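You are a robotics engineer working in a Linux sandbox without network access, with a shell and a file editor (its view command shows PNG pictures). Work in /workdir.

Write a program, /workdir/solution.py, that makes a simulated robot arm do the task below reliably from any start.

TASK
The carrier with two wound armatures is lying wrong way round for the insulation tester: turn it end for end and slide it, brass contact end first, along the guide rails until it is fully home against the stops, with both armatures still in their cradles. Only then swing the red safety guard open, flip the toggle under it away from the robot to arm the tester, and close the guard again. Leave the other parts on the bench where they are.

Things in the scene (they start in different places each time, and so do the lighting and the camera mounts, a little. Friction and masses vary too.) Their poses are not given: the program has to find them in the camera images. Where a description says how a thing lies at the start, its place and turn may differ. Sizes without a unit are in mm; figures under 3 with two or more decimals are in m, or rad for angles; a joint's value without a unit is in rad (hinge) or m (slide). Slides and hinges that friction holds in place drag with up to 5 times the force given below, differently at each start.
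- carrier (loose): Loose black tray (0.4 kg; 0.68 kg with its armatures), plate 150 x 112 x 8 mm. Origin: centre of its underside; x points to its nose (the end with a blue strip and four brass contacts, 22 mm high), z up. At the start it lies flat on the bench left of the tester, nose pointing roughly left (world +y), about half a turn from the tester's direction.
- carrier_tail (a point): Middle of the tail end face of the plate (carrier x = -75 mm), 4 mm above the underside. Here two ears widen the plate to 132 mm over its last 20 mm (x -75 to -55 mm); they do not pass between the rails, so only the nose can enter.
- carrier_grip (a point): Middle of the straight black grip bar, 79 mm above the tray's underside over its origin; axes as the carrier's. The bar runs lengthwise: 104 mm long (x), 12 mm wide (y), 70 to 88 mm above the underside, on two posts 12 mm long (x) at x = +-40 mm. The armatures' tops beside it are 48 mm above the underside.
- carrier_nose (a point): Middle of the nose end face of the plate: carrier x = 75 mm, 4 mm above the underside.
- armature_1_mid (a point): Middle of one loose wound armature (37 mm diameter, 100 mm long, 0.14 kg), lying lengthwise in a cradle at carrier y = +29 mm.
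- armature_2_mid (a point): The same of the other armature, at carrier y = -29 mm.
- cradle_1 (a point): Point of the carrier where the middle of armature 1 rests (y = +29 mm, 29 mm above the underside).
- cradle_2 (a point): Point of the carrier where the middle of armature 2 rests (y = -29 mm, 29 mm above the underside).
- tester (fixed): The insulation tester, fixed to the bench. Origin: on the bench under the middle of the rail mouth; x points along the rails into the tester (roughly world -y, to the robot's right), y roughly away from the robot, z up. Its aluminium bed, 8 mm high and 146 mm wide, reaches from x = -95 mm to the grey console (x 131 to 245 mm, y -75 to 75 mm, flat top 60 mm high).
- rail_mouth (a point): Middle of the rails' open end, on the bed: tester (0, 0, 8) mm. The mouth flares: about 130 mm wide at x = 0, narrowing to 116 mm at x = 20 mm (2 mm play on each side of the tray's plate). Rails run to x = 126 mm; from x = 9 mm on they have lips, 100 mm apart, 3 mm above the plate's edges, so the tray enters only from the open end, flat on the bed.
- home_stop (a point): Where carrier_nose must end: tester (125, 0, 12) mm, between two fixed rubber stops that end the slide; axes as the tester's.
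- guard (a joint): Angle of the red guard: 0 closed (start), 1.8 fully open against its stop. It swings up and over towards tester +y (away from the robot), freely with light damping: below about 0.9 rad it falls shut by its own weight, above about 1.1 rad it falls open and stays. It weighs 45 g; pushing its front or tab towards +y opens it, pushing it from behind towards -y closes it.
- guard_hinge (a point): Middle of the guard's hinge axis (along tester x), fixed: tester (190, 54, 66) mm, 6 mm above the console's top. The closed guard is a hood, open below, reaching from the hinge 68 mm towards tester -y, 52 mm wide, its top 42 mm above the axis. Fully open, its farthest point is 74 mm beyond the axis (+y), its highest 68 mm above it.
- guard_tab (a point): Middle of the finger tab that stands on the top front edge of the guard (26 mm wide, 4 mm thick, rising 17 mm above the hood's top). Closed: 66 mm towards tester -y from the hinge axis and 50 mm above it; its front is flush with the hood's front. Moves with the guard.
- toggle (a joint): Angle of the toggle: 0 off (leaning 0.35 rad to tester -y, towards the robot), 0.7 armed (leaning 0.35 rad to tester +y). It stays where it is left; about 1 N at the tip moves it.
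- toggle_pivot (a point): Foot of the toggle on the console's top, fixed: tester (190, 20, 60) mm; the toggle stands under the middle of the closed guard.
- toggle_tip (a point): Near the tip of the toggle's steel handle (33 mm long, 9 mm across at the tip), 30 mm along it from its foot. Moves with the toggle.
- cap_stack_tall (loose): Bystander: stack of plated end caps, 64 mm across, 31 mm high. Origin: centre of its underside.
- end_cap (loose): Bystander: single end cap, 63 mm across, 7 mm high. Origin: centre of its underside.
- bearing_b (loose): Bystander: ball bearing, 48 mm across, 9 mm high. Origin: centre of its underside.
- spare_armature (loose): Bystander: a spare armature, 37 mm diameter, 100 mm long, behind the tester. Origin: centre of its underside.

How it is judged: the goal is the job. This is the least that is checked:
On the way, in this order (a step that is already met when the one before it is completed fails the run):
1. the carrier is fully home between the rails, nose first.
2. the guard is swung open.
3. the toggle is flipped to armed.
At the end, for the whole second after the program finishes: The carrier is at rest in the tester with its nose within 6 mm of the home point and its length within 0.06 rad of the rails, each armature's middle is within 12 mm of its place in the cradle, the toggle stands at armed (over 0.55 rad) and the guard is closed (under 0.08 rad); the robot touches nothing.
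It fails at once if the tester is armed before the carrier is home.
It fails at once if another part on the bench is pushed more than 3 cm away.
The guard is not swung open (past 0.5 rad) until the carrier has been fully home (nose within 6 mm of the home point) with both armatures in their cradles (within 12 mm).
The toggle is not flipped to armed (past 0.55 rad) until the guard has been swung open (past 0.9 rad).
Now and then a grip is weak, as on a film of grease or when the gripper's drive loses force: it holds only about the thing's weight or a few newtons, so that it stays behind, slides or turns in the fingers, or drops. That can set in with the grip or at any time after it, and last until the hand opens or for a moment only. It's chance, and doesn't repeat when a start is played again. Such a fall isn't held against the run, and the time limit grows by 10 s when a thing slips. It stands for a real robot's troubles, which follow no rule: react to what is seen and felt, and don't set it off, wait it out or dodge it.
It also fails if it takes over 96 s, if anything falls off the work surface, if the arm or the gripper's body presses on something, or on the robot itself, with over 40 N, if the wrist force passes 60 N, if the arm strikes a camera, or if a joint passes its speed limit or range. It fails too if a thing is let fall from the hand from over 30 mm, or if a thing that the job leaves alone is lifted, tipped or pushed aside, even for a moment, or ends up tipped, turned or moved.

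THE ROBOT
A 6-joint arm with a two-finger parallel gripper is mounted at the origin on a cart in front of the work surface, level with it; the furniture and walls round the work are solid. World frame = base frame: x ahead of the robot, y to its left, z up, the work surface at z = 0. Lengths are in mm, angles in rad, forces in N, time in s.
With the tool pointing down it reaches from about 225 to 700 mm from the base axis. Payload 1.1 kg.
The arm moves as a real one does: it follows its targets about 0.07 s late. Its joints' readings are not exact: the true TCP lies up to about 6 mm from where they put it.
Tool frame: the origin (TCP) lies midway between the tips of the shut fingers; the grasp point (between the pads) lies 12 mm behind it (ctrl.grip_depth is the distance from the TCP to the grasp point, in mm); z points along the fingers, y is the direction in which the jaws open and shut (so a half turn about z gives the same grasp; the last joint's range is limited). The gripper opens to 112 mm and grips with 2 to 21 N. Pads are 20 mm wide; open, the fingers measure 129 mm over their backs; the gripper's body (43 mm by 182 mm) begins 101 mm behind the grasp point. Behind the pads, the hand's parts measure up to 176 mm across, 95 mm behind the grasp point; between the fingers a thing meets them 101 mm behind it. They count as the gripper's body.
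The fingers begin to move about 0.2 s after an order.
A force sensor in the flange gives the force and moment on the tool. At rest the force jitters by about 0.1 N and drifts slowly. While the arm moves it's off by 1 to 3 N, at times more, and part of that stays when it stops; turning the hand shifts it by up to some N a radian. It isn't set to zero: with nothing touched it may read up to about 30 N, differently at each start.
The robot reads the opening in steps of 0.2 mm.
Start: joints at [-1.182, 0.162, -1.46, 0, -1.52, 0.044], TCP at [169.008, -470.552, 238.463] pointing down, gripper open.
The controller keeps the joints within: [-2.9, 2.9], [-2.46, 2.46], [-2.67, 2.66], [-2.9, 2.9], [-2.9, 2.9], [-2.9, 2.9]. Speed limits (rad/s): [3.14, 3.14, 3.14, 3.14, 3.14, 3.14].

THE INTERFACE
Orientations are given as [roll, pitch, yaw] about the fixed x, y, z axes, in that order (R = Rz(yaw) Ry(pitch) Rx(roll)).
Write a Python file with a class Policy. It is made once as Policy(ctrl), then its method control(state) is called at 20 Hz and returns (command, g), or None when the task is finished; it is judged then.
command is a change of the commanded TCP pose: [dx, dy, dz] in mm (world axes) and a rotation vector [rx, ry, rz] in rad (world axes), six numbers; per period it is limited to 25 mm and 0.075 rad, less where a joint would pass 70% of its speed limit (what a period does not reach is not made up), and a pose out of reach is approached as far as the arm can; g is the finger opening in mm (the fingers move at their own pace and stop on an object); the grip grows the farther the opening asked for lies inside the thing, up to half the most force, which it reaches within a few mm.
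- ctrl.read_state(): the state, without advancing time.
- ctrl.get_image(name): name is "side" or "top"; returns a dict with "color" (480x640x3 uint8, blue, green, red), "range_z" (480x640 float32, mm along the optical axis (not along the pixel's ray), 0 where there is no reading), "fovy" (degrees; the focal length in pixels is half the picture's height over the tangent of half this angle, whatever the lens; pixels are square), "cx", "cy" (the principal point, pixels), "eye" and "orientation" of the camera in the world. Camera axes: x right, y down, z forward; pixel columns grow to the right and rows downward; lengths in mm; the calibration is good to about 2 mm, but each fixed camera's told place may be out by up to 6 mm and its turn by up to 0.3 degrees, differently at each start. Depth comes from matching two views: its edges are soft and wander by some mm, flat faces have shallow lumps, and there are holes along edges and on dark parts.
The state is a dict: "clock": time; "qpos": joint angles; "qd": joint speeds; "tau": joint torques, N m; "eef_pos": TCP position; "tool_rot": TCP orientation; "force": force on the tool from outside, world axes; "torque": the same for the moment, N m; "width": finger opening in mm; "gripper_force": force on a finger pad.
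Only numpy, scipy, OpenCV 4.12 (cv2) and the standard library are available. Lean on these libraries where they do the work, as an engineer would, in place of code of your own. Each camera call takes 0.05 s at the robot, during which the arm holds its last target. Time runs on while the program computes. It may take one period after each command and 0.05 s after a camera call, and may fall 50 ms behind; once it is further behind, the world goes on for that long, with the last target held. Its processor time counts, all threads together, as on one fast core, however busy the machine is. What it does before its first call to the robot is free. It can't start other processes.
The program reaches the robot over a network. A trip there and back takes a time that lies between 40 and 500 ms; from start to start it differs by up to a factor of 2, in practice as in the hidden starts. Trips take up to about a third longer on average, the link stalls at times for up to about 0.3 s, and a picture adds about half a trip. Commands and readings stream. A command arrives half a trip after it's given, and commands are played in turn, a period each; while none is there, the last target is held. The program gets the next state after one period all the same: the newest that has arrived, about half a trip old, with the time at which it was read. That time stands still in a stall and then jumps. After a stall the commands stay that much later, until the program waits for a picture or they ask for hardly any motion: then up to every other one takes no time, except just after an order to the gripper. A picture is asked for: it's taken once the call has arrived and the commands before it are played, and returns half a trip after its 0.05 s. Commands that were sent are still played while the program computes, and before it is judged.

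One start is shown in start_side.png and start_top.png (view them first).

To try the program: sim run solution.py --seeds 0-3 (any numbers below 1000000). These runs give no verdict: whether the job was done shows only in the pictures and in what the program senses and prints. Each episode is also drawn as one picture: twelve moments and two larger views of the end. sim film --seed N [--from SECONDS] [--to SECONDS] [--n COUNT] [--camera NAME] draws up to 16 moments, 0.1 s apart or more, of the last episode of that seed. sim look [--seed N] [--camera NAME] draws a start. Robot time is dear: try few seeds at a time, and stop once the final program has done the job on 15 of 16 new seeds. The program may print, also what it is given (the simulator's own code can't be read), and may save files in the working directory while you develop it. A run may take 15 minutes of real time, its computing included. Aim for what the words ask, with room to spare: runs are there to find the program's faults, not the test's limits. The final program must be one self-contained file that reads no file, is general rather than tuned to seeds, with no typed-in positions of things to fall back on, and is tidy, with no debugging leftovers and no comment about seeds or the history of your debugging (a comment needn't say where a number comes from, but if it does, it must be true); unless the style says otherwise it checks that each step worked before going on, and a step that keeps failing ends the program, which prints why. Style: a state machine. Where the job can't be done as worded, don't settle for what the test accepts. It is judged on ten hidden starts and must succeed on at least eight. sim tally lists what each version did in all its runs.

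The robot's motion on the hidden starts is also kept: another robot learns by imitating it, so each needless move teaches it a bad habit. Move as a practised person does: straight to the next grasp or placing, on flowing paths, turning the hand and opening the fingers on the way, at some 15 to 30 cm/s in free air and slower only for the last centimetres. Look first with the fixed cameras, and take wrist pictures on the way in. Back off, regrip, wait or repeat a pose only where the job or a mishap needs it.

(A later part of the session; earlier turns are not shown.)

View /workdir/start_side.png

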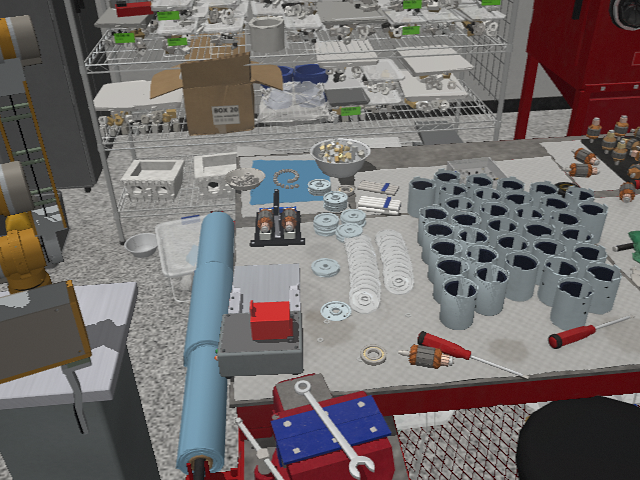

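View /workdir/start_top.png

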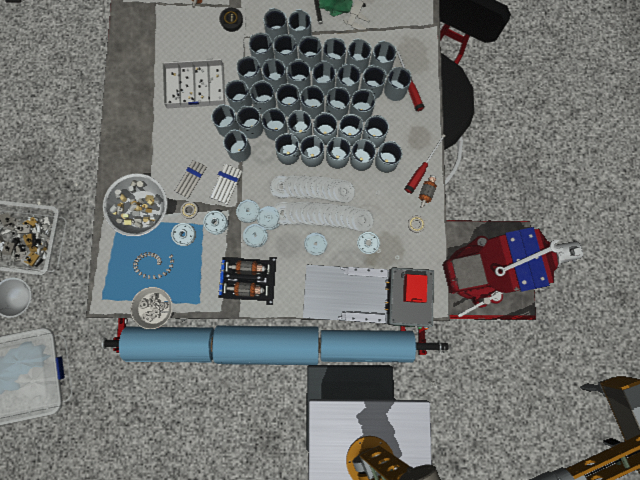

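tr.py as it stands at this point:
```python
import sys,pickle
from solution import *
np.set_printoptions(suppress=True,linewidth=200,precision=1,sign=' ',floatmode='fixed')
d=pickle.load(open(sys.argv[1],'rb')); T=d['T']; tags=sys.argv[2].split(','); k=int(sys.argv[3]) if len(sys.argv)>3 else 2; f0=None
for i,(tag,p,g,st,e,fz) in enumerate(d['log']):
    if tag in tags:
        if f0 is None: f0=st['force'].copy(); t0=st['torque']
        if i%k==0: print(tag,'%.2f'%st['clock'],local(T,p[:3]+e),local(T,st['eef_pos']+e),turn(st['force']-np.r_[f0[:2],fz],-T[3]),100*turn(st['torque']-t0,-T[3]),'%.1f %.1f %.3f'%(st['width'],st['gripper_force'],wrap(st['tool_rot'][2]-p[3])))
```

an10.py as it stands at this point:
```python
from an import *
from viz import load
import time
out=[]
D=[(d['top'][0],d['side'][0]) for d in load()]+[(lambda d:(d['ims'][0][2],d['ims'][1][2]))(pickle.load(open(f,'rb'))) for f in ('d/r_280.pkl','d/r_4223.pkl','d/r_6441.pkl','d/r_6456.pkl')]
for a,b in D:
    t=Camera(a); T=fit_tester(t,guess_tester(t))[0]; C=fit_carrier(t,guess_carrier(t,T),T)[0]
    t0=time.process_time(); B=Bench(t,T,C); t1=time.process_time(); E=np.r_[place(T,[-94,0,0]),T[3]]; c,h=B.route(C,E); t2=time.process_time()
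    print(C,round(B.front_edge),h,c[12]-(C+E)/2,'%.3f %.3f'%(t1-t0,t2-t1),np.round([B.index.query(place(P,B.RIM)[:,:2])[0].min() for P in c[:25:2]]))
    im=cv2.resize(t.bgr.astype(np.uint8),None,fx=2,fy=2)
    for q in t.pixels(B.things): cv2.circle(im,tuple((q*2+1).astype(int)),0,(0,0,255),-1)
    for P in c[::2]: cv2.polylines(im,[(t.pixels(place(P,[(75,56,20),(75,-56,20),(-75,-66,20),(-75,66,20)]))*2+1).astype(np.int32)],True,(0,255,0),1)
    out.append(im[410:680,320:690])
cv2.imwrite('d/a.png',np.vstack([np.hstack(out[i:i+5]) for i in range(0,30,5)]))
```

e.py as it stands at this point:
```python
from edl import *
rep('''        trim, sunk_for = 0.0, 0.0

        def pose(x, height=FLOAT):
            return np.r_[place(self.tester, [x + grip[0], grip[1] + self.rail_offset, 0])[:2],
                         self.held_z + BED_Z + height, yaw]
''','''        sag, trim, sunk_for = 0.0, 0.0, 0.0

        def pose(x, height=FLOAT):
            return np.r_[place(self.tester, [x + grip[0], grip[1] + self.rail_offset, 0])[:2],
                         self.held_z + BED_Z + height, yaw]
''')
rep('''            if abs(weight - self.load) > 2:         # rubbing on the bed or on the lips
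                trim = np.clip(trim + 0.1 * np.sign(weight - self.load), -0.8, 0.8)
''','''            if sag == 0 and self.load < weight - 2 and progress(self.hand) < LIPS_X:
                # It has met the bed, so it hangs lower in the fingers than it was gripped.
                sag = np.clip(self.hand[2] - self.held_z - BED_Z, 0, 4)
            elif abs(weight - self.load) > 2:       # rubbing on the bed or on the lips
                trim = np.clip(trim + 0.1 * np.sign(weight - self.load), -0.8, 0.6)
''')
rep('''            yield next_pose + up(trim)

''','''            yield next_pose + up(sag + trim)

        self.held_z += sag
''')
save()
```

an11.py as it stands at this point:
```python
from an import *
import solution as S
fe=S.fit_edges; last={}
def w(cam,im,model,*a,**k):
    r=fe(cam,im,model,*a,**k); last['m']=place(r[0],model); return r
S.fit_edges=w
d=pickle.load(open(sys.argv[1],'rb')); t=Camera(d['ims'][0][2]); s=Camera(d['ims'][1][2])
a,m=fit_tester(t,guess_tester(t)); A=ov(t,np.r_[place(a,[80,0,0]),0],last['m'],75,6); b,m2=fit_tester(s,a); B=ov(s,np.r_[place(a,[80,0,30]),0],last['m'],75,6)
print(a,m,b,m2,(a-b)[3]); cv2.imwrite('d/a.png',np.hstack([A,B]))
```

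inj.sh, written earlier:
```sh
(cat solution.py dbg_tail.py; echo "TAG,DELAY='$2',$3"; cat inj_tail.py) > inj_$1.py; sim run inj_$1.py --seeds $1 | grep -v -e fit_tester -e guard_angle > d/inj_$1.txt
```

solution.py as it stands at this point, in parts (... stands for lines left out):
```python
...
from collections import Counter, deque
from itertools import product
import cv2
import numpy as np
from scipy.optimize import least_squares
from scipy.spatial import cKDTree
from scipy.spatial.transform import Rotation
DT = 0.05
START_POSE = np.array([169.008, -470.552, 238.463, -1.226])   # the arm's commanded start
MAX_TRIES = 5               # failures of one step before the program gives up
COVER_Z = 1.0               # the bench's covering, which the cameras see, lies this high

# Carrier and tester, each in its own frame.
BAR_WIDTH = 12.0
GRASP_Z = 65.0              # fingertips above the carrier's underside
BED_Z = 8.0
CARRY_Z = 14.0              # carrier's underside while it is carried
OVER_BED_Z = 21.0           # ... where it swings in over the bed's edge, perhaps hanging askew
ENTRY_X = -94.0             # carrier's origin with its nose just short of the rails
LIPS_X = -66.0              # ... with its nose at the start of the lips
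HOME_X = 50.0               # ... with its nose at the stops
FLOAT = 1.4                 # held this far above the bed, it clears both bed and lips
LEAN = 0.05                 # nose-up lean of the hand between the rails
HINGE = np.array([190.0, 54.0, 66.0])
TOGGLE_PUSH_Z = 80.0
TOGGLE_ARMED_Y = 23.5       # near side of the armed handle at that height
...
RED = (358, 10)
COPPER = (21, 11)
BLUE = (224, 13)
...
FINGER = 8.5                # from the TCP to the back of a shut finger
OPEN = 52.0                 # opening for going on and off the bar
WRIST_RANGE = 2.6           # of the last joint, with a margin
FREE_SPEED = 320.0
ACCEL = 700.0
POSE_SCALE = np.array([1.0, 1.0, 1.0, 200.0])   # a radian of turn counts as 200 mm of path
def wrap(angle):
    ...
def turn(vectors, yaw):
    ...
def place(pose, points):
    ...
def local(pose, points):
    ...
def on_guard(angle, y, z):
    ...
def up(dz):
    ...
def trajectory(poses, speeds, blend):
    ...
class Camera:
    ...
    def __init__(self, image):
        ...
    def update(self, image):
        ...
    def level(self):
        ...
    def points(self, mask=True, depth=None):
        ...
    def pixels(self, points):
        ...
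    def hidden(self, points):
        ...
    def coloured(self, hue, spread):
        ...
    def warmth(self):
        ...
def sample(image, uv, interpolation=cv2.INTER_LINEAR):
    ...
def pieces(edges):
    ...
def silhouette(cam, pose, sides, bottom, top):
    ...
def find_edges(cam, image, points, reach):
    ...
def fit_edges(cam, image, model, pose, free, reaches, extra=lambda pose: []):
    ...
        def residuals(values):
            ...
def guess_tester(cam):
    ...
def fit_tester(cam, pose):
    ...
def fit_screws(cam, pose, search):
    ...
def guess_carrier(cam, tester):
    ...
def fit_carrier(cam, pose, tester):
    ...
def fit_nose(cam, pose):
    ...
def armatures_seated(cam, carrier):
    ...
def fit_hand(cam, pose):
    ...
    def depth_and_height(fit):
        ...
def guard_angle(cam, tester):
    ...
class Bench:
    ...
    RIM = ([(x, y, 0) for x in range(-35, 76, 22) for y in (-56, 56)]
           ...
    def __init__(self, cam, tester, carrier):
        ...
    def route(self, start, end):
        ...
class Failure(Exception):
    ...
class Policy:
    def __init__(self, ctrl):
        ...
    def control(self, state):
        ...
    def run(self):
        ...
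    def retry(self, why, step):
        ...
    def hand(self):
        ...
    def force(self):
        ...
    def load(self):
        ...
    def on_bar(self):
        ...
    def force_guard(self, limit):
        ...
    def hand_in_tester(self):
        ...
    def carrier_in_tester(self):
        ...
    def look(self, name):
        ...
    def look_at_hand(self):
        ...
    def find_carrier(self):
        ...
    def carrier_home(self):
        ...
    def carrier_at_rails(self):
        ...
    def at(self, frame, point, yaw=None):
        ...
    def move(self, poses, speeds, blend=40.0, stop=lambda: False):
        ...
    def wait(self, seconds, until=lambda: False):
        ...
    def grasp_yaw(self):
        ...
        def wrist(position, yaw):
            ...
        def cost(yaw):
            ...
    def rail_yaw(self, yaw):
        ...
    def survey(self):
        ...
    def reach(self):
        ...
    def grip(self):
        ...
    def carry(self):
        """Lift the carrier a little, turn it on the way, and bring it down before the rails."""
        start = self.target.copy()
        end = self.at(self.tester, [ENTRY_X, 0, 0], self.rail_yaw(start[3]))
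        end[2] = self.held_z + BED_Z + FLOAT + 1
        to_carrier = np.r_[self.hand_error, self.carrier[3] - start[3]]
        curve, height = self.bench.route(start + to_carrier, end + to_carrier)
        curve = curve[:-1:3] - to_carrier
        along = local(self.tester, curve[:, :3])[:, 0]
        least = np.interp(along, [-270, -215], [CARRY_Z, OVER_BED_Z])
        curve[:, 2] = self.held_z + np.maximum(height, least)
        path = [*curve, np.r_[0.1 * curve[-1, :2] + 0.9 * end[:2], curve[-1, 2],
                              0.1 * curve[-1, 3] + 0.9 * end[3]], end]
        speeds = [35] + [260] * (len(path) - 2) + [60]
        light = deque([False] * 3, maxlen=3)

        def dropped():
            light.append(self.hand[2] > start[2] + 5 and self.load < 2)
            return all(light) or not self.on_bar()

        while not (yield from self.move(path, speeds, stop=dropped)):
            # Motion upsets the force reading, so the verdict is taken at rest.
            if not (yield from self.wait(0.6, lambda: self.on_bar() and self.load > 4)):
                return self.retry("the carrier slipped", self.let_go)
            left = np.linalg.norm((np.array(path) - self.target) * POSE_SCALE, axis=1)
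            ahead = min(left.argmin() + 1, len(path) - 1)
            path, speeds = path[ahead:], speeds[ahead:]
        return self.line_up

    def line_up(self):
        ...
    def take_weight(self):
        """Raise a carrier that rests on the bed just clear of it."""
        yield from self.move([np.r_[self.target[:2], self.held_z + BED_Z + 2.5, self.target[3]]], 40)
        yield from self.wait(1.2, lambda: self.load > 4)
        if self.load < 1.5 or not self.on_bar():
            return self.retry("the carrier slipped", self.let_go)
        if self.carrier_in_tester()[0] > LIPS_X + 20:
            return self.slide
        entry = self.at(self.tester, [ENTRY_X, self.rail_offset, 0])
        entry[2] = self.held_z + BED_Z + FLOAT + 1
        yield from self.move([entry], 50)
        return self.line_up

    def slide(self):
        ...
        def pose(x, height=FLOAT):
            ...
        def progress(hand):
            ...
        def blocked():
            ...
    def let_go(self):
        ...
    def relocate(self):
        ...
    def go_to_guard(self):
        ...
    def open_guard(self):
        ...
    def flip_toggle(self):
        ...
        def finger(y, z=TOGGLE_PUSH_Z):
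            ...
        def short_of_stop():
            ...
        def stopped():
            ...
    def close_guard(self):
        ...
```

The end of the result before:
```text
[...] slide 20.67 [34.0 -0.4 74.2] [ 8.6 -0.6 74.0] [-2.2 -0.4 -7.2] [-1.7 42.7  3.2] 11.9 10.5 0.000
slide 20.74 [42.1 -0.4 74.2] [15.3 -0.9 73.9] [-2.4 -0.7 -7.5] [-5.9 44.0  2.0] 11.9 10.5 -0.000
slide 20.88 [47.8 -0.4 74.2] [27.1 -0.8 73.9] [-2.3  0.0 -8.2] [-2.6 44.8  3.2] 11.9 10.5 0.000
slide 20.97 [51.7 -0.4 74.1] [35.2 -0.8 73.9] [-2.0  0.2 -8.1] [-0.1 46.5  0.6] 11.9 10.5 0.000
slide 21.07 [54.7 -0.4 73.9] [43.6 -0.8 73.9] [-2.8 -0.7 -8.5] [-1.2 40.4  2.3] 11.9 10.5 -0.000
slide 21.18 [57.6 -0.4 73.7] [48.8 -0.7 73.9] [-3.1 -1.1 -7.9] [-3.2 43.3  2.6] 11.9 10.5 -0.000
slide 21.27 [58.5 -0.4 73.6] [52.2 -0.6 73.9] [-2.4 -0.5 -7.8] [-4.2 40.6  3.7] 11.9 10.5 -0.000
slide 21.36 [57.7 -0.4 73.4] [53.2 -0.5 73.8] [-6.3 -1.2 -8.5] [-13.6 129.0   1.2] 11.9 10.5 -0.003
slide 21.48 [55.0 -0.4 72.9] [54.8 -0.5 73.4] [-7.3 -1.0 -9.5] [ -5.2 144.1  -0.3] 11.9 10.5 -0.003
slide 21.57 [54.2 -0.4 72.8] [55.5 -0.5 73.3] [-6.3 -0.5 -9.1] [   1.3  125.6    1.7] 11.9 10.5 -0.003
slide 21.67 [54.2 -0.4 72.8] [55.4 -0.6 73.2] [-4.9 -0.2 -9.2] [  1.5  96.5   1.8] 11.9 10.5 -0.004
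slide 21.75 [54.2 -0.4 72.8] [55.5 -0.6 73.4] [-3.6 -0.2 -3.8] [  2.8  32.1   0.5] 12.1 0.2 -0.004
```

```bash
cd /workdir && python3 tr.py d/r_7170.pkl carry 1 > d/t.txt; sed -n 1,66p d/t.txt; sim film --seed 16 --from 7.7 --to 9.5 --n 4 --camera side
```

```text
carry 6.37 [-299.5   40.8   65.9] [-299.5   40.8   64.7] [ 0.0  0.0 -0.0] [ 0.0  0.0  0.0] 11.9 10.5 -0.004
carry 6.37 [-299.5   40.8   67.9] [-299.5   40.8   64.7] [ 0.0  0.0 -0.0] [ 0.0  0.0  0.0] 11.9 10.5 -0.003
carry 6.50 [-299.4   40.3   71.0] [-299.5   40.8   64.7] [ 0.2  0.4 -0.3] [-0.8 -3.8 -4.5] 11.9 10.5 -0.001
carry 6.53 [-299.0   38.6   74.7] [-299.5   40.8   64.7] [ 0.3  0.3 -0.0] [ 6.7 -9.0 -5.6] 11.9 10.5 0.002
carry 6.58 [-298.3   35.8   77.3] [-299.5   40.8   64.7] [-0.1  0.3 -0.2] [ 1.7 -4.1 -6.6] 11.9 10.5 0.006
carry 6.65 [-297.4   31.5   78.6] [-299.5   40.8   64.7] [ 0.8  0.4 -0.1] [  1.6 -16.6  -6.9] 11.9 10.5 0.013
carry 6.70 [-296.2   26.3   78.7] [-299.5   40.8   64.8] [ 0.3  0.2 -1.1] [ 2.2 -9.4 -6.0] 11.9 10.5 0.020
carry 6.75 [-294.7   19.7   78.7] [-299.5   40.8   65.1] [ 0.6  0.5 -2.4] [ 5.1 -9.8 -6.8] 11.9 10.5 0.030
carry 6.80 [-292.6   11.9   78.7] [-299.3   40.9   67.0] [ 0.5  0.8 -2.6] [  4.8 -10.3  -7.1] 11.9 10.5 0.045
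carry 6.85 [-289.7    4.2   78.7] [-298.9   41.2   70.9] [-0.6  2.0 -2.1] [ 26.4   4.3   0.3] 11.9 10.5 0.067
carry 6.91 [-287.0   -1.5   78.7] [-297.4   41.4   76.2] [-1.0  4.8 -1.4] [ 66.6  23.1   8.2] 11.9 10.5 0.090
carry 6.95 [-284.7   -5.4   78.7] [-295.6   39.0   78.5] [-0.5  4.4 -1.7] [ 75.6  17.4  11.2] 11.9 10.5 0.107
carry 7.00 [-282.9   -7.9   78.7] [-293.6   31.9   78.1] [ 0.3  3.7 -4.5] [ 45.3 -19.0   4.2] 11.9 10.5 0.108
carry 7.03 [-280.9  -10.6   78.7] [-292.8   27.3   77.3] [-1.4  1.2 -5.1] [-0.7  3.7  5.6] 11.9 10.5 0.120
carry 7.10 [-278.2  -14.0   78.8] [-290.8   16.7   77.4] [-0.5  3.5 -3.9] [53.4 -3.9 12.3] 11.9 10.5 0.134
carry 7.15 [-274.8  -17.7   78.8] [-288.2    8.3   77.3] [-0.9  1.6 -4.7] [21.6 -5.1  6.6] 11.9 10.5 0.148
carry 7.18 [-270.7  -21.5   79.0] [-286.5    3.3   77.2] [ 0.2  1.5 -4.3] [ 19.5 -11.6   6.9] 11.9 10.5 0.177
carry 7.25 [-266.3  -24.7   79.2] [-284.4   -4.3   77.2] [ 0.9  1.1 -3.8] [18.8 -7.6  6.2] 11.9 10.5 0.199
carry 7.29 [-262.4  -26.8   79.4] [-283.6   -7.6   77.2] [ 0.3  2.0 -3.5] [22.0 -5.7  7.2] 11.9 10.5 0.229
carry 7.35 [-258.1  -29.1   79.7] [-281.9  -11.0   77.2] [-1.0  2.4 -3.0] [ 30.4   4.2   9.8] 11.9 10.5 0.257
carry 7.40 [-253.2  -31.3   80.0] [-279.2  -13.7   77.4] [-0.6  2.9 -3.5] [ 34.0   6.7  10.2] 11.9 10.5 0.288
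carry 7.46 [-248.3  -33.1   80.4] [-274.7  -17.6   77.2] [ 0.1  1.4 -3.7] [26.3 -1.0 10.0] 11.9 10.5 0.306
carry 7.51 [-243.5  -34.5   80.9] [-270.2  -21.2   77.2] [ 0.8  1.3 -3.4] [21.3 -5.7  9.3] 11.9 10.5 0.324
carry 7.56 [-238.8  -35.5   81.4] [-265.6  -24.6   77.2] [ 0.3  1.1 -3.9] [11.2 -8.0 11.2] 11.9 10.5 0.339
carry 7.60 [-234.2  -36.1   82.0] [-262.4  -27.0   77.2] [ 0.5  1.3 -3.8] [13.5 -7.6 10.5] 11.9 10.5 0.362
carry 7.65 [-229.6  -36.6   82.6] [-258.5  -29.8   77.2] [-0.9  1.0 -5.3] [11.7 -5.0 12.0] 11.9 10.5 0.375
carry 7.71 [-225.2  -37.0   83.1] [-253.4  -33.5   77.2] [ 0.7  3.5 -6.0] [  9.1 -11.2  12.8] 11.9 10.5 0.373
carry 7.76 [-220.8  -37.3   83.6] [-249.2  -36.5   77.3] [ 0.1  2.6 -6.9] [-1.8 -5.8 15.5] 11.9 10.5 0.377
carry 7.80 [-216.5  -37.4   84.0] [-245.2  -38.1   77.5] [ 0.1  0.4 -6.4] [ -5.6 -10.3  12.3] 11.9 10.5 0.389
carry 7.85 [-212.4  -37.3   84.3] [-239.9  -39.3   77.8] [ 0.9  2.9 -5.6] [ 10.0 -26.3  14.4] 11.9 10.5 0.388
carry 7.89 [-208.3  -37.0   84.6] [-235.5  -40.2   78.2] [-0.1  2.3 -5.9] [  0.4 -17.5  14.5] 11.9 10.5 0.399
carry 7.94 [-204.4  -36.6   84.8] [-230.5  -41.1   78.7] [ 0.4  2.5 -6.8] [  4.9 -24.7  16.4] 11.9 10.5 0.399
carry 7.94 [-200.4  -36.2   85.0] [-230.5  -41.1   78.7] [ 0.4  2.5 -6.8] [  4.9 -24.7  16.4] 11.9 10.5 0.460
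carry 7.94 [-196.5  -35.8   85.2] [-230.5  -41.1   78.7] [ 0.4  2.5 -6.8] [  4.9 -24.7  16.4] 11.9 10.5 0.522
carry 7.94 [-192.6  -35.3   85.4] [-230.5  -41.1   78.7] [ 0.4  2.5 -6.8] [  4.9 -24.7  16.4] 11.9 10.5 0.584
carry 8.15 [-188.8  -34.7   85.5] [-212.2  -42.2   80.8] [ 1.5  1.1 -5.3] [ -6.8 -33.5   9.3] 11.9 10.5 0.397
carry 8.20 [-185.2  -34.1   85.6] [-209.2  -41.0   80.9] [ 2.0  2.6 -5.1] [-10.1 -39.5  15.8] 11.9 10.5 0.437
carry 8.25 [-181.6  -33.4   85.7] [-207.8  -39.5   80.8] [ 1.7  3.1 -6.1] [ 13.5 -42.4  25.0] 11.9 10.5 0.473
carry 8.30 [-178.2  -32.6   85.7] [-206.6  -38.8   81.3] [ 0.9  3.5 -6.0] [17.8 -1.7 17.1] 11.9 10.5 0.479
carry 8.33 [-174.8  -31.7   85.7] [-205.1  -39.0   81.9] [ 0.6  2.0 -4.7] [ 14.5 -31.0  15.5] 11.9 10.5 0.503
carry 8.41 [-171.5  -30.8   85.7] [-199.5  -39.9   82.1] [ 1.5  2.5 -4.9] [-13.5 -23.0  15.7] 11.9 10.5 0.480
carry 8.44 [-168.2  -30.0   85.7] [-196.4  -39.6   82.1] [ 1.7  2.7 -6.1] [  1.1 -39.4  16.8] 11.9 10.5 0.503
carry 8.50 [-164.9  -29.1   85.7] [-192.4  -38.0   82.5] [ 0.0  4.1 -7.5] [ 11.4   1.6  29.5] 11.9 10.5 0.495
carry 8.55 [-161.6  -28.2   85.7] [-190.2  -36.9   83.5] [-0.8  3.0 -4.9] [ 11.6  16.4  22.6] 11.9 10.5 0.495
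carry 8.60 [-158.3  -27.3   85.7] [-187.1  -35.8   84.1] [-1.2  4.0 -3.8] [ 12.9  21.8  21.7] 11.9 10.5 0.496
carry 8.66 [-155.2  -26.3   85.7] [-183.9  -34.3   84.9] [-1.0  4.8 -3.8] [ 24.3  46.3  23.5] 11.9 10.5 0.487
carry 8.70 [-152.2  -25.4   85.7] [-182.1  -32.6   86.1] [-1.6  6.0 -3.8] [ 39.9  54.0  27.4] 11.9 10.5 0.499
carry 8.76 [-149.3  -24.4   85.7] [-179.4  -30.2   87.6] [-1.9  6.6 -2.3] [ 53.7  63.1  30.2] 12.1 10.5 0.490
carry 8.80 [-146.4  -23.4   85.7] [-177.5  -28.7   88.5] [-2.6  7.1 -1.6] [ 61.3  75.7  29.9] 12.1 10.5 0.501
carry 8.82 [-143.7  -22.3   85.7] [-176.3  -27.8   89.1] [-2.0  7.9 -1.0] [ 67.9  80.7  31.8] 12.2 10.5 0.533
carry 8.82 [-141.0  -21.3   85.7] [-176.3  -27.8   89.1] [-2.0  7.9 -1.0] [ 67.9  80.7  31.8] 12.2 10.5 0.597
carry 8.82 [-138.4  -20.3   85.7] [-176.3  -27.8   89.1] [-2.0  7.9 -1.0] [ 67.9  80.7  31.8] 12.2 10.5 0.660
carry 9.01 [-138.4  -20.3   85.7] [-166.5  -21.3   92.5] [-3.6  9.5  1.1] [ 104.2   88.8   28.1] 12.4 10.5 0.431
carry 9.06 [-138.4  -20.3   85.7] [-163.5  -19.7   93.1] [-3.6 10.2  0.7] [ 115.4   83.1   27.0] 12.4 10.5 0.368
carry 9.11 [-138.4  -20.3   85.7] [-160.3  -18.1   93.6] [-2.8  9.3  2.5] [ 118.5   69.7   23.4] 12.2 10.4 0.304
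carry 9.15 [-138.4  -20.3   85.7] [-157.7  -16.7   93.9] [-1.9 10.3  2.9] [ 126.5   74.2   26.5] 12.2 10.5 0.252
carry 9.20 [-138.4  -20.3   85.7] [-155.4  -15.4   94.4] [-2.4  8.8  2.5] [ 114.0   92.2   28.2] 12.9 10.7 0.190
carry 9.25 [-138.4  -20.3   85.7] [-153.0  -13.9   94.9] [-1.5  9.0  1.9] [ 116.2   92.7   30.5] 13.4 10.8 0.127
carry 9.31 [-138.4  -20.3   85.7] [-150.2  -12.1   95.5] [-1.1 10.1  3.6] [ 128.8   87.9   26.9] 13.9 10.9 0.057
carry 9.36 [-138.4  -20.3   85.7] [-148.4  -10.8   95.8] [-1.1 10.3  3.7] [ 138.2   82.7   23.3] 13.9 10.7 0.027
carry 9.40 [-138.4  -20.3   85.7] [-147.5  -10.3   95.9] [-1.0 10.1  2.8] [ 136.5   79.8   22.9] 13.9 10.6 0.020
carry 9.46 [-138.4  -20.3   85.7] [-147.7  -10.4   95.9] [-1.4 10.3  3.1] [ 138.7   79.5   23.6] 13.9 10.8 0.017
carry 9.49 [-138.4  -20.3   85.7] [-148.1  -10.7   95.9] [-1.2 10.0  3.2] [ 136.8   80.7   24.3] 13.9 10.9 0.016
carry 9.56 [-138.4  -20.3   85.7] [-148.0  -10.6   95.9] [-1.1 10.2  3.1] [ 137.5   79.1   25.4] 13.9 10.8 0.016
carry 15.25 [-156.0    8.9   67.5] [-155.9    9.1   66.5] [ 1.3  1.6  1.0] [-51.0   4.4   5.7] 12.4 10.5 0.000
carry 15.31 [-156.0    8.9   69.3] [-155.9    9.0   66.5] [ 1.5  2.4  0.5] [-46.1   2.1   8.8] 12.4 10.5 0.000
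picture: /workdir/pics/part_4_16.png
```

View /workdir/pics/part_4_16.png

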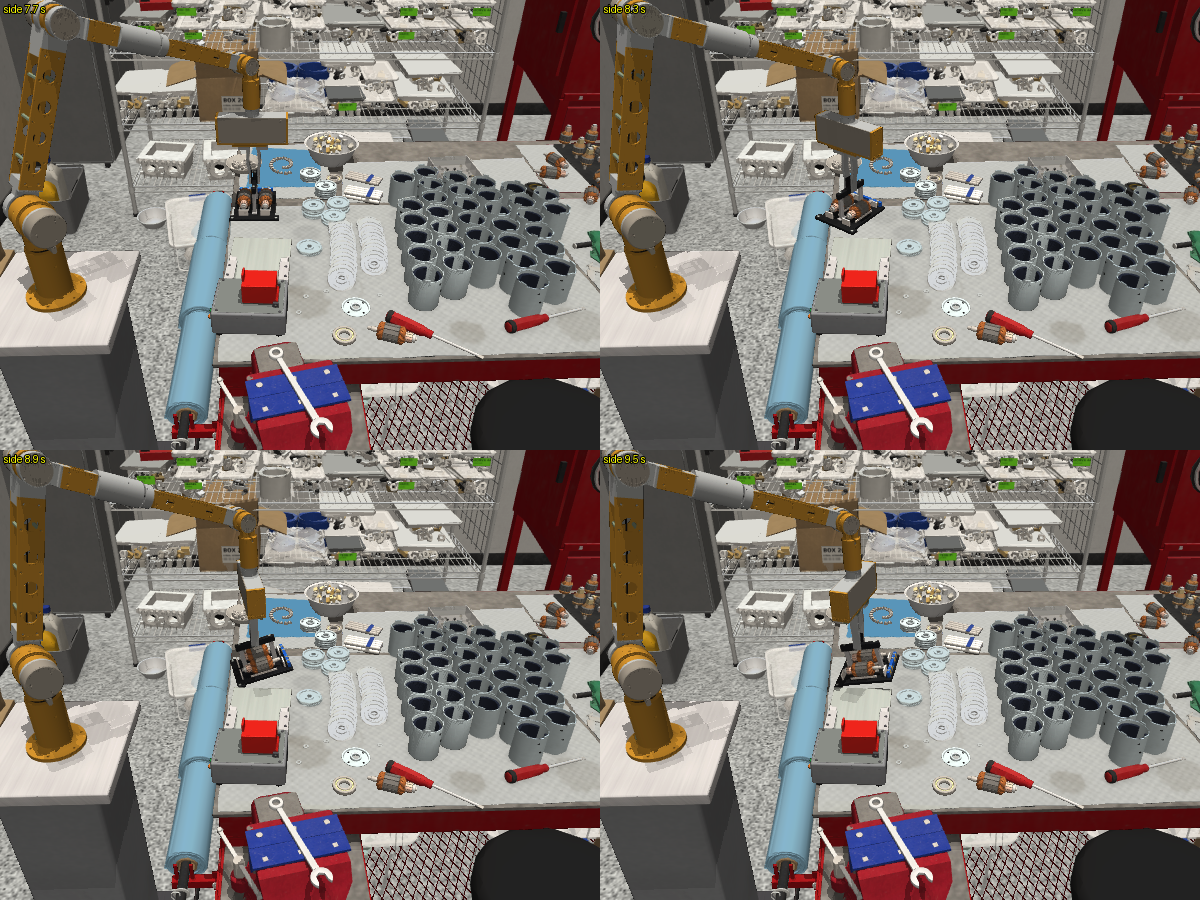

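```bash
cd /workdir && cat > an10.py <<'E'
import pickle,glob,os,numpy as np,itertools
np.set_printoptions(suppress=True,linewidth=250,precision=1)
for f in sorted(glob.glob('d/r_*.pkl'),key=os.path.getmtime):
    d=pickle.load(open(f,'rb'))
    if len(d['log'][0])<6: continue
    G=[(k,list(g)) for k,g in itertools.groupby(d['log'],lambda r:r[0])]
    for j,(k,g) in enumerate(G):
        if k!='carry': continue
        z=np.array([r[3]['eef_pos'][2] for r in g]); z-=z[0]
        L=np.array([r[5]-r[3]['force'][2] for r in g])
        if z.max()<8: continue
        i=np.argmax(z>7)
        m4=np.convolve(L,np.ones(4)/4,'valid')[max(i-3,0):]; m8=np.convolve(L,np.ones(8)/8,'valid')[i:]
        s3=np.array([m4[a:a+3].max() for a in range(len(m4)-2)])
        print(f,G[j+1][0],'lift peak %.1f'%L[:i+1].max(),'at',L[max(i-3,0):i+1],'min m4 %.1f s3 %.1f m8 %.1f'%(m4.min(),s3.min(),m8.min() if len(m8) else -9),'med %.1f'%np.median(L[i:]),'n',len(g))
E
python3 an10.py
```

```text
d/r_6515.pkl land lift peak 7.9 at [4.8 7.9 7.6 6.3] min m4 6.0 s3 6.1 m8 6.3 med 6.6 n 65
d/r_5885.pkl line_up lift peak 9.1 at [7.6 8.7 8.3 9.1] min m4 6.6 s3 6.8 m8 6.9 med 7.3 n 62
d/r_488.pkl line_up lift peak 8.5 at [4.7 7.4 8.5 8.1] min m4 5.3 s3 5.6 m8 5.7 med 6.4 n 72
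d/r_1821.pkl line_up lift peak 10.0 at [ 6.8  9.8 10.   9.5] min m4 6.9 s3 7.1 m8 7.1 med 7.9 n 62
d/r_2799.pkl line_up lift peak 6.7 at [5.3 6.7 6.6 6.1] min m4 5.4 s3 5.5 m8 5.5 med 5.8 n 58
d/r_14714.pkl line_up lift peak 8.0 at [4.9 7.  8.  7.1] min m4 5.7 s3 5.9 m8 6.0 med 6.5 n 65
d/r_3487.pkl line_up lift peak 7.6 at [5.4 7.6 7.5 5.4] min m4 5.8 s3 6.0 m8 5.9 med 6.5 n 66
d/r_6441.pkl line_up lift peak 8.0 at [7.1 8.  7.6 7.6] min m4 5.9 s3 6.2 m8 6.3 med 6.8 n 82
d/r_6456.pkl line_up lift peak 7.6 at [5.4 6.1 7.6 6.4] min m4 5.1 s3 5.4 m8 5.5 med 5.8 n 71
d/r_9726.pkl line_up lift peak 7.5 at [7.5 7.4 7.5 5.8] min m4 5.6 s3 5.8 m8 5.9 med 6.3 n 61
d/r_4223.pkl let_go lift peak 8.4 at [6.3 7.7 7.6 8.4] min m4 -3.5 s3 -3.0 m8 -2.9 med 6.6 n 64
d/r_4223.pkl line_up lift peak 7.2 at [7.  6.9 7.2 6.7] min m4 5.8 s3 6.0 m8 6.2 med 6.4 n 34
d/r_5200.pkl let_go lift peak 8.1 at [7.4 8.1 6.1 6.5] min m4 -1.6 s3 0.1 m8 -0.2 med 5.7 n 77
d/r_5200.pkl line_up lift peak 7.0 at [5.8 5.8 5.7 6.1] min m4 5.5 s3 5.8 m8 6.0 med 6.1 n 25
d/r_280.pkl let_go lift peak 8.3 at [7.8 8.3 6.1 5.6] min m4 1.1 s3 2.1 m8 2.0 med 4.9 n 43
d/r_280.pkl line_up lift peak 7.3 at [7.3 7.  6.5 6.8] min m4 6.0 s3 6.5 m8 6.2 med 6.5 n 44
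d/r_3216.pkl let_go lift peak 3.4 at [3.4 3.4 3.4 0.7] min m4 0.4 s3 0.8 m8 1.0 med 1.7 n 24
d/r_3216.pkl line_up lift peak 8.2 at [6.8 8.2 5.9 6.2] min m4 5.6 s3 5.7 m8 5.9 med 6.2 n 54
d/r_8042.pkl line_up lift peak 8.0 at [7.8 7.3 8.  6.5] min m4 6.1 s3 6.2 m8 6.3 med 6.5 n 62
d/r_2784.pkl line_up lift peak 8.3 at [8.3 8.3 8.3 7.4] min m4 6.5 s3 6.8 m8 7.0 med 7.3 n 78
d/r_7170.pkl let_go lift peak 2.6 at [2.4 2.6 2.1 1.4] min m4 -3.3 s3 -3.1 m8 -3.0 med 3.8 n 64
d/r_7170.pkl line_up lift peak 6.9 at [4.2 4.7 6.9 5.7] min m4 5.3 s3 5.5 m8 5.5 med 5.8 n 53
```

```bash
cd /workdir && cat > e.py <<'E'
from edl import *
rep('# ... where it swings in over the bed\'s edge, perhaps hanging askew','# ... at the bed\'s edge, with room for some creep in the fingers')
between('        light = deque([False] * 3','        return self.line_up\n\n    def line_up','''        light = deque([False, False], maxlen=2)

        def slipping():
            light.append(self.hand[2] > start[2] + 7 and self.load < 4)
            return all(light) or not self.on_bar()

        if not (yield from self.move(path, speeds, stop=slipping)):
            return self.retry("the carrier slipped", self.let_go)
''')
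save()
E
cat edl.py; python3 e.py; sed -n '/def carry(self)/,/def line_up/p' solution.py
```

```text
s=open('solution.py').read()
def rep(a,b):
    global s
    assert s.count(a)==1,(s.count(a),a); s=s.replace(a,b)
def between(a,b,new):
    global s
    i=s.index(a); j=s.index(b,i) if b else len(s); s=s[:i]+new+s[j:]
def save(): open('solution.py','w').write(s)
    def carry(self):
        """Lift the carrier a little, turn it on the way, and bring it down before the rails."""
        start = self.target.copy()
        end = self.at(self.tester, [ENTRY_X, 0, 0], self.rail_yaw(start[3]))
        end[2] = self.held_z + BED_Z + FLOAT + 1
        to_carrier = np.r_[self.hand_error, self.carrier[3] - start[3]]
        curve, height = self.bench.route(start + to_carrier, end + to_carrier)
        curve = curve[:-1:3] - to_carrier
        along = local(self.tester, curve[:, :3])[:, 0]
        least = np.interp(along, [-270, -215], [CARRY_Z, OVER_BED_Z])
        curve[:, 2] = self.held_z + np.maximum(height, least)
        path = [*curve, np.r_[0.1 * curve[-1, :2] + 0.9 * end[:2], curve[-1, 2],
                              0.1 * curve[-1, 3] + 0.9 * end[3]], end]
        speeds = [35] + [260] * (len(path) - 2) + [60]
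        light = deque([False, False], maxlen=2)

        def slipping():
            light.append(self.hand[2] > start[2] + 7 and self.load < 4)
            return all(light) or not self.on_bar()

        if not (yield from self.move(path, speeds, stop=slipping)):
            return self.retry("the carrier slipped", self.let_go)
        return self.line_up

    def line_up(self):
```

```bash
cd /workdir && cat solution.py dbg_tail.py > dbg.py; (sim run dbg.py --seeds 16 | grep -v -e fit_ -e guard_angle > d/o16.txt) & cd /workdir; sh inj.sh 17 carry 1.7 & cd /workdir; sh inj.sh 18 carry 2.0 & cd /workdir; sh inj.sh 19 slide 2.35 & wait; cd /workdir; cat d/o16.txt; grep -v fit_ d/inj_1[789].txt -h
```

```text
seed 16: ran (25.68 s, 0.37 s of it while the program computed)
  peaks (forces smoothed over 0.04 s; joint_speed as a share of its limit): {'wrist_N': 11.29, 'joint_speed': 0.38}
  printed:
      0.0 survey
      0.0 reach [0. 0. 0.] C [-299.16   43.3     0.   -265.29] H [ 578.46 -235.05  235.46] load -7.8
      5.7 grip [-0.99 -9.46 -0.28] C [-299.16   43.3     0.   -265.29] H [-289.66   42.59   64.35] load -7.6
      6.5 carry [-0.99 -9.46 -0.28] C [-299.16   43.3     0.   -265.29] H [-299.66   40.94   64.78] load -0.1
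        route 14.0 [-56.95  25.32  -3.82   0.91]
     10.4 line_up [-0.99 -9.46 -0.28] C [-299.16   43.3     0.   -265.29] H [-98.41  -2.78  85.4 ] load 6.2
     11.0 slide [-3.21 -8.56  0.15] C [-99.59  -1.28  11.07  -0.31] H [-94.14  -1.65  76.05] load 5.3
     14.4 go_to_guard [-3.21 -8.56  0.15] C [-99.59  -1.28  11.07  -0.31] H [58.35  0.72 75.43] load 1.2
     16.1 open_guard [-3.21 -8.56  0.15] C [50.74 -0.31  8.   -1.12] H [190.78 -33.6   99.42] load -0.6
     18.5 flip_toggle [-4.46 -6.71 -0.69] C [50.74 -0.31  8.   -1.12] H [188.2   86.03 158.09] load 0.1
     20.7 close_guard [-4.46 -6.71 -0.69] C [50.74 -0.31  8.   -1.12] H [190.69  14.29  79.54] load -5.0
    Done: carrier home, tester armed, guard shut.
    d/r_7170.pkl
seed 16 drawn, picture: /workdir/pics/film_60_16.png
1 run
seed 17: ran (16.61 s, 0.52 s of it while the program computed)
  peaks (forces smoothed over 0.04 s; joint_speed as a share of its limit): {'wrist_N': 8.06, 'joint_speed': 0.41}
  printed:
      0.0 survey
      0.0 reach [0. 0. 0.] C [-246.57    0.95    0.   -300.33] H [ 532.63 -264.05  235.46] load 5.6
      5.5 grip [-3.88 -4.27 -0.89] C [-246.57    0.95    0.   -300.33] H [-242.05   -3.06   63.83] load 5.4
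      6.3 carry [-3.88 -4.27 -0.89] C [-246.57    0.95    0.   -300.33] H [-245.03   -0.68   64.79] load -0.6
        route 14.0 [-18.55  18.88  -3.82   0.41]
    8.7 s: the carrier slipped; trying again.
      8.7 let_go [-3.88 -4.27 -0.89] C [-246.57    0.95    0.   -300.33] H [-155.29  -17.89   92.52] load 1.1
      9.5 relocate [-3.88 -4.27 -0.89] C [-246.57    0.95    0.   -300.33] H [-131.35  -18.54   87.34] load -0.1
    11.4 s: the carrier is not in sight; trying again.
     11.4 relocate [-3.88 -4.27 -0.89] C [-146.73  -19.24    2.81  141.67] H [ 98.33 -29.27 175.49] load -0.3
    12.7 s: the carrier is not in sight; trying again.
     12.7 relocate [-3.88 -4.27 -0.89] C [-146.76  -19.23    2.83  141.26] H [190.76 -30.4  174.31] load 0.6
    13.5 s: the carrier is not in sight; trying again.
     13.5 relocate [-3.88 -4.27 -0.89] C [-146.75  -19.23    2.88  141.42] H [189.65 -31.34 172.81] load -0.4
    14.3 s: the carrier is not in sight; trying again.
     14.3 relocate [-3.88 -4.27 -0.89] C [-146.74  -19.22    2.84  141.55] H [189.75 -30.91 173.73] load 0.2
    Stopped: the carrier is not in sight, 5 times.
    d/r_16249.pkl
seed 17 drawn, picture: /workdir/pics/film_59_17.png
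1 run
seed 18: ran (17.05 s, 0.56 s of it while the program computed)
  peaks (forces smoothed over 0.04 s; joint_speed as a share of its limit): {'wrist_N': 15.85, 'joint_speed': 0.37}
  printed:
      0.0 survey
      0.0 reach [0. 0. 0.] C [-269.84   20.63    0.    297.26] H [ 553.06 -266.8   235.46] load -0.9
      5.7 grip [ 1.55 -2.8   0.29] C [-269.84   20.63    0.    297.26] H [-266.9    21.93   65.03] load -0.8
      6.6 carry [ 1.55 -2.8   0.29] C [-269.84   20.63    0.    297.26] H [-268.85   18.46   64.54] load -0.4
        route 14.0 [-31.88  -0.    -3.73   0.  ]
    9.2 s: the carrier slipped; trying again.
      9.2 let_go [ 1.55 -2.8   0.29] C [-269.84   20.63    0.    297.26] H [-170.19  -19.5    87.76] load 0.9
     10.1 relocate [ 1.55 -2.8   0.29] C [-269.84   20.63    0.    297.26] H [-149.11  -19.71   89.13] load -10.3
    12.0 s: the carrier is not in sight; trying again.
     12.0 relocate [ 1.55 -2.8   0.29] C [-151.85  -24.28    2.25  128.86] H [ 81.58 -30.33 175.47] load -0.5
    13.3 s: the carrier is not in sight; trying again.
     13.3 relocate [ 1.55 -2.8   0.29] C [-151.88  -24.22    2.24  129.02] H [190.48 -30.29 174.31] load 0.1
    14.1 s: the carrier is not in sight; trying again.
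     14.1 relocate [ 1.55 -2.8   0.29] C [-151.84  -24.29    2.18  128.87] H [189.63 -31.98 172.8 ] load 0.0
    14.8 s: the carrier is not in sight; trying again.
     14.8 relocate [ 1.55 -2.8   0.29] C [-151.86  -24.26    2.27  128.9 ] H [189.7  -31.43 173.63] load 0.2
    Stopped: the carrier is not in sight, 5 times.
    d/r_6932.pkl
seed 18 drawn, picture: /workdir/pics/film_58_18.png
1 run
seed 19: ran (26.28 s, 0.34 s of it while the program computed)
  peaks (forces smoothed over 0.04 s; joint_speed as a share of its limit): {'wrist_N': 11.24, 'joint_speed': 0.37}
  printed:
      0.0 survey
      0.0 reach [0. 0. 0.] C [-281.07   -8.26    0.   -299.81] H [ 604.42 -220.46  235.46] load -13.9
      5.8 grip [ 1.11 -1.9  -0.8 ] C [-281.07   -8.26    0.   -299.81] H [-279.09   -7.4    63.92] load -14.0
      6.7 carry [ 1.11 -1.9  -0.8 ] C [-281.07   -8.26    0.   -299.81] H [-279.73   -9.25   64.41] load 0.2
        route 14.0 [-8.62 23.23 -3.68  0.41]
      9.9 line_up [ 1.11 -1.9  -0.8 ] C [-281.07   -8.26    0.   -299.81] H [-100.44   -2.66   84.7 ] load 6.3
     10.6 slide [-0.8  -3.65  0.69] C [-93.73  -0.8   10.59  -0.09] H [-92.79  -1.02  76.44] load 7.0
     14.4 go_to_guard [-0.8  -3.65  0.69] C [-93.73  -0.8   10.59  -0.09] H [54.77  0.52 74.71] load -0.4
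     16.5 open_guard [-0.8  -3.65  0.69] C [50.79  1.19  8.   -0.56] H [190.26 -33.4   99.45] load -0.8
     19.0 flip_toggle [-0.81 -2.62  0.14] C [50.79  1.19  8.   -0.56] H [188.98  87.28 158.41] load 0.5
     21.1 close_guard [-0.81 -2.62  0.14] C [50.79  1.19  8.   -0.56] H [189.98  14.81  79.56] load -4.3
    Done: carrier home, tester armed, guard shut.
    d/r_5312.pkl
seed 19 drawn, picture: /workdir/pics/film_61_19.png
1 run
```

```bash
cd /workdir && grep fit_carrier d/inj_1[78].txt; cat > an11.py <<'E'
import sys,pickle
from solution import *
np.set_printoptions(suppress=True,linewidth=250,precision=2)
out=[]
for f in sys.argv[1:]:
    d=pickle.load(open(f,'rb')); T=d['T']
    top=Camera(d['ims'][0][2]); top.eye=d['eyes'][0]; top.rot=d['rots'][0]
    for tag,n,im,st in [i for i in d['ims'] if i[0]=='relocate'][:2]:
        top.update(im)
        g=guess_carrier(top,T); g[2]=BED_Z * np.clip((local(T, g[:3])[0] + 170) / 75, 0, 1)
        c,m=fit_carrier(top,g,T); print(f,g,c,m,armatures_seated(top,c))
        u,v=top.pixels(c[:3]).astype(int); k=5; R=50
        crop=cv2.resize(im['color'][v-R:v+R,u-R:u+R],None,fx=k,fy=k,interpolation=cv2.INTER_CUBIC)
        w=place(c,[(75,56,8),(-55,56,8),(-55,66,8),(-75,66,8),(-75,-66,8),(-55,-66,8),(-55,-56,8),(75,-56,8)])
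        cv2.polylines(crop,[((top.pixels(w)-[u-R,v-R]+.5)*k).astype(np.int32)],True,(0,255,0),1)
        out.append(crop)
cv2.imwrite('d/a.png',np.vstack([np.hstack(out[i:i+2]) for i in range(0,len(out),2)]))
E
python3 an11.py d/r_16249.pkl d/r_6932.pkl; python3 tr.py d/r_6932.pkl carry,let_go,relocate 2 | sed -n 18,45p
```

View /workdir/d/a.png

```text
d/inj_17.txt:        fit_carrier (array([446.12, 306.08,   0.  ,   1.69]), np.float64(1.0))
d/inj_17.txt:        fit_carrier (array([424.4 , 206.56,   2.81,  -0.17]), np.float64(0.5454545454545454))
d/inj_17.txt:        fit_carrier (array([424.41, 206.58,   2.83,  -0.17]), np.float64(0.5454545454545454))
d/inj_17.txt:        fit_carrier (array([424.42, 206.58,   2.88,  -0.17]), np.float64(0.5454545454545454))
d/inj_17.txt:        fit_carrier (array([424.42, 206.57,   2.84,  -0.17]), np.float64(0.5454545454545454))
d/inj_17.txt:        fit_carrier (array([424.41, 206.63,   2.81,  -0.17]), np.float64(0.5))
d/inj_18.txt:        fit_carrier (array([473.51, 347.85,   0.  ,   1.38]), np.float64(0.9545454545454546))
d/inj_18.txt:        fit_carrier (array([426.18, 230.81,   2.25,  -0.3 ]), np.float64(0.5))
d/inj_18.txt:        fit_carrier (array([426.24, 230.83,   2.24,  -0.3 ]), np.float64(0.5))
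d/inj_18.txt:        fit_carrier (array([426.18, 230.79,   2.18,  -0.3 ]), np.float64(0.5))
d/inj_18.txt:        fit_carrier (array([426.21, 230.81,   2.27,  -0.3 ]), np.float64(0.5))
d/inj_18.txt:        fit_carrier (array([426.21, 230.86,   2.02,  -0.3 ]), np.float64(0.5))
d/r_16249.pkl [422.26 203.53   2.81  -0.2 ] [424.4  206.56   2.81  -0.17] 0.5454545454545454 False
d/r_16249.pkl [422.71 203.34   2.83  -0.13] [424.41 206.58   2.83  -0.17] 0.5454545454545454 False
d/r_6932.pkl [424.27 227.86   2.25  -0.27] [426.18 230.81   2.25  -0.3 ] 0.5 False
d/r_6932.pkl [424.17 228.02   2.24  -0.27] [426.24 230.83   2.24  -0.3 ] 0.5 False
carry 8.28 [-195.2  -21.7   85.5] [-213.7  -20.4   82.1] [-2.8 -0.4 -7.2] [ 17.1  50.5  14.3] 11.9 10.5 0.292
carry 8.37 [-187.9  -22.2   85.5] [-211.5  -20.3   82.3] [-2.5 -0.9 -6.9] [ 18.1  50.4  15.9] 11.9 10.5 0.378
carry 8.47 [-180.7  -22.1   85.5] [-207.9  -21.0   82.7] [-2.5  0.3 -8.3] [ 25.9  58.0  14.5] 11.9 10.5 0.410
carry 8.57 [-175.2  -21.8   85.5] [-202.1  -23.4   83.0] [-3.1 -1.2 -7.6] [  8.2  64.2  11.0] 11.9 10.5 0.393
carry 8.64 [-171.6  -21.5   85.5] [-196.5  -24.1   83.1] [-3.5 -1.1 -6.8] [ 13.5  55.7   9.1] 11.9 10.5 0.371
carry 8.78 [-170.0  -21.3   85.5] [-184.9  -25.1   83.0] [-3.5 -1.2 -7.8] [ 12.3  51.5   7.3] 11.9 10.5 0.218
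carry 8.88 [-168.8  -21.1   85.5] [-178.8  -24.2   83.2] [-2.7 -1.4 -8.4] [ 16.5  50.1   4.5] 11.9 10.5 0.141
carry 8.96 [-165.7  -20.7   85.5] [-173.7  -23.1   83.2] [-1.8 -0.6 -7.3] [ 26.1  33.9   2.6] 11.9 10.5 0.127
carry 9.08 [-160.6  -19.8   85.5] [-170.0  -21.2   85.9] [ 1.5 -2.6 -1.8] [ 12.2  16.6   2.0] 13.2 0.1 0.169
carry 9.18 [-154.6  -18.6   85.5] [-170.5  -20.5   87.0] [-2.9 -2.2 -1.1] [ 13.0  46.1   0.7] 12.7 0.1 0.250
let_go 9.28 [-154.6  -18.6   85.5] [-169.8  -18.7   88.2] [-3.7 -1.2  0.0] [ 19.7  50.7   0.3] 12.6 0.0 0.213
let_go 9.38 [-154.6  -18.6   85.5] [-167.8  -17.9   88.5] [-3.9 -1.9 -0.6] [14.8 59.3 -1.5] 12.6 0.1 0.135
let_go 9.47 [-154.6  -18.6   85.5] [-162.5  -16.6   88.9] [-4.8 -2.5  0.6] [13.8 66.4 -7.3] 12.6 0.5 0.043
let_go 9.58 [-154.6  -18.6   85.5] [-157.4  -15.6   88.9] [-3.4 -1.7  1.2] [13.9 63.9 -8.0] 12.6 0.7 -0.001
let_go 9.68 [-154.6  -18.6   85.5] [-157.3  -15.6   88.9] [-3.8 -1.9  2.7] [18.3 58.2 -8.8] 12.6 1.5 -0.002
let_go 9.78 [-154.6  -18.6   85.5] [-157.3  -15.6   88.8] [-3.4 -1.8  4.2] [21.5 55.7 -7.6] 12.6 2.2 -0.001
let_go 9.88 [-154.6  -18.6   85.5] [-156.6  -16.0   88.8] [-3.0 -1.7  6.2] [28.9 45.4 -8.7] 14.2 3.0 -0.001
let_go 9.97 [-154.6  -18.6   85.5] [-152.5  -18.2   88.9] [-0.8 -4.7  9.7] [-44.9   5.6  -7.7] 24.0 4.7 0.006
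relocate 10.07 [-154.6  -18.6   86.4] [-149.1  -19.7   89.1] [ 3.5 -7.0 12.1] [-80.4 -71.4  -6.9] 36.8 5.9 0.006
relocate 10.15 [-154.6  -18.6   93.1] [-148.2  -19.8   89.1] [ 4.8 -8.2 12.4] [-79.7 -78.1  -9.4] 46.8 5.5 0.005
relocate 10.28 [-154.6  -18.6  106.5] [-148.0  -19.9   88.8] [ 3.9 -7.8 10.9] [-76.2 -69.3 -10.4] 51.5 5.3 -0.003
relocate 10.38 [-153.3  -18.7  125.8] [-148.1  -19.8   88.8] [ 2.0 -6.4  9.6] [-55.1 -55.6 -11.6] 51.8 4.6 -0.004
relocate 10.48 [-147.0  -19.0  143.9] [-151.5  -19.9   89.0] [-3.1 -1.4 -1.2] [ 21.2  50.2 -15.7] 52.0 0.0 -0.006
relocate 10.56 [-136.0  -19.5  156.4] [-152.7  -22.2   95.1] [-3.9 -1.4 -1.2] [20.0 50.2 -9.9] 52.0 0.0 0.003
relocate 10.68 [-119.5  -20.3  164.5] [-153.0  -22.6  114.9] [-3.5 -1.8 -0.1] [20.2 52.3 -8.8] 52.0 0.0 0.002
relocate 10.78 [-95.7 -21.5 167.7] [-150.9  -21.3  134.7] [-3.7 -1.6  0.0] [18.5 51.7 -8.0] 52.0 0.0 0.004
relocate 10.88 [-68.4 -22.8 168.8] [-142.1  -21.6  149.7] [-3.6 -1.1  0.9] [ 19.3  56.5 -10.7] 52.0 0.0 0.005
relocate 10.97 [-41.0 -24.1 170.0] [-127.9  -20.9  161.3] [-3.9 -1.8 -1.0] [19.4 51.3 -8.7] 52.0 0.0 0.006
```

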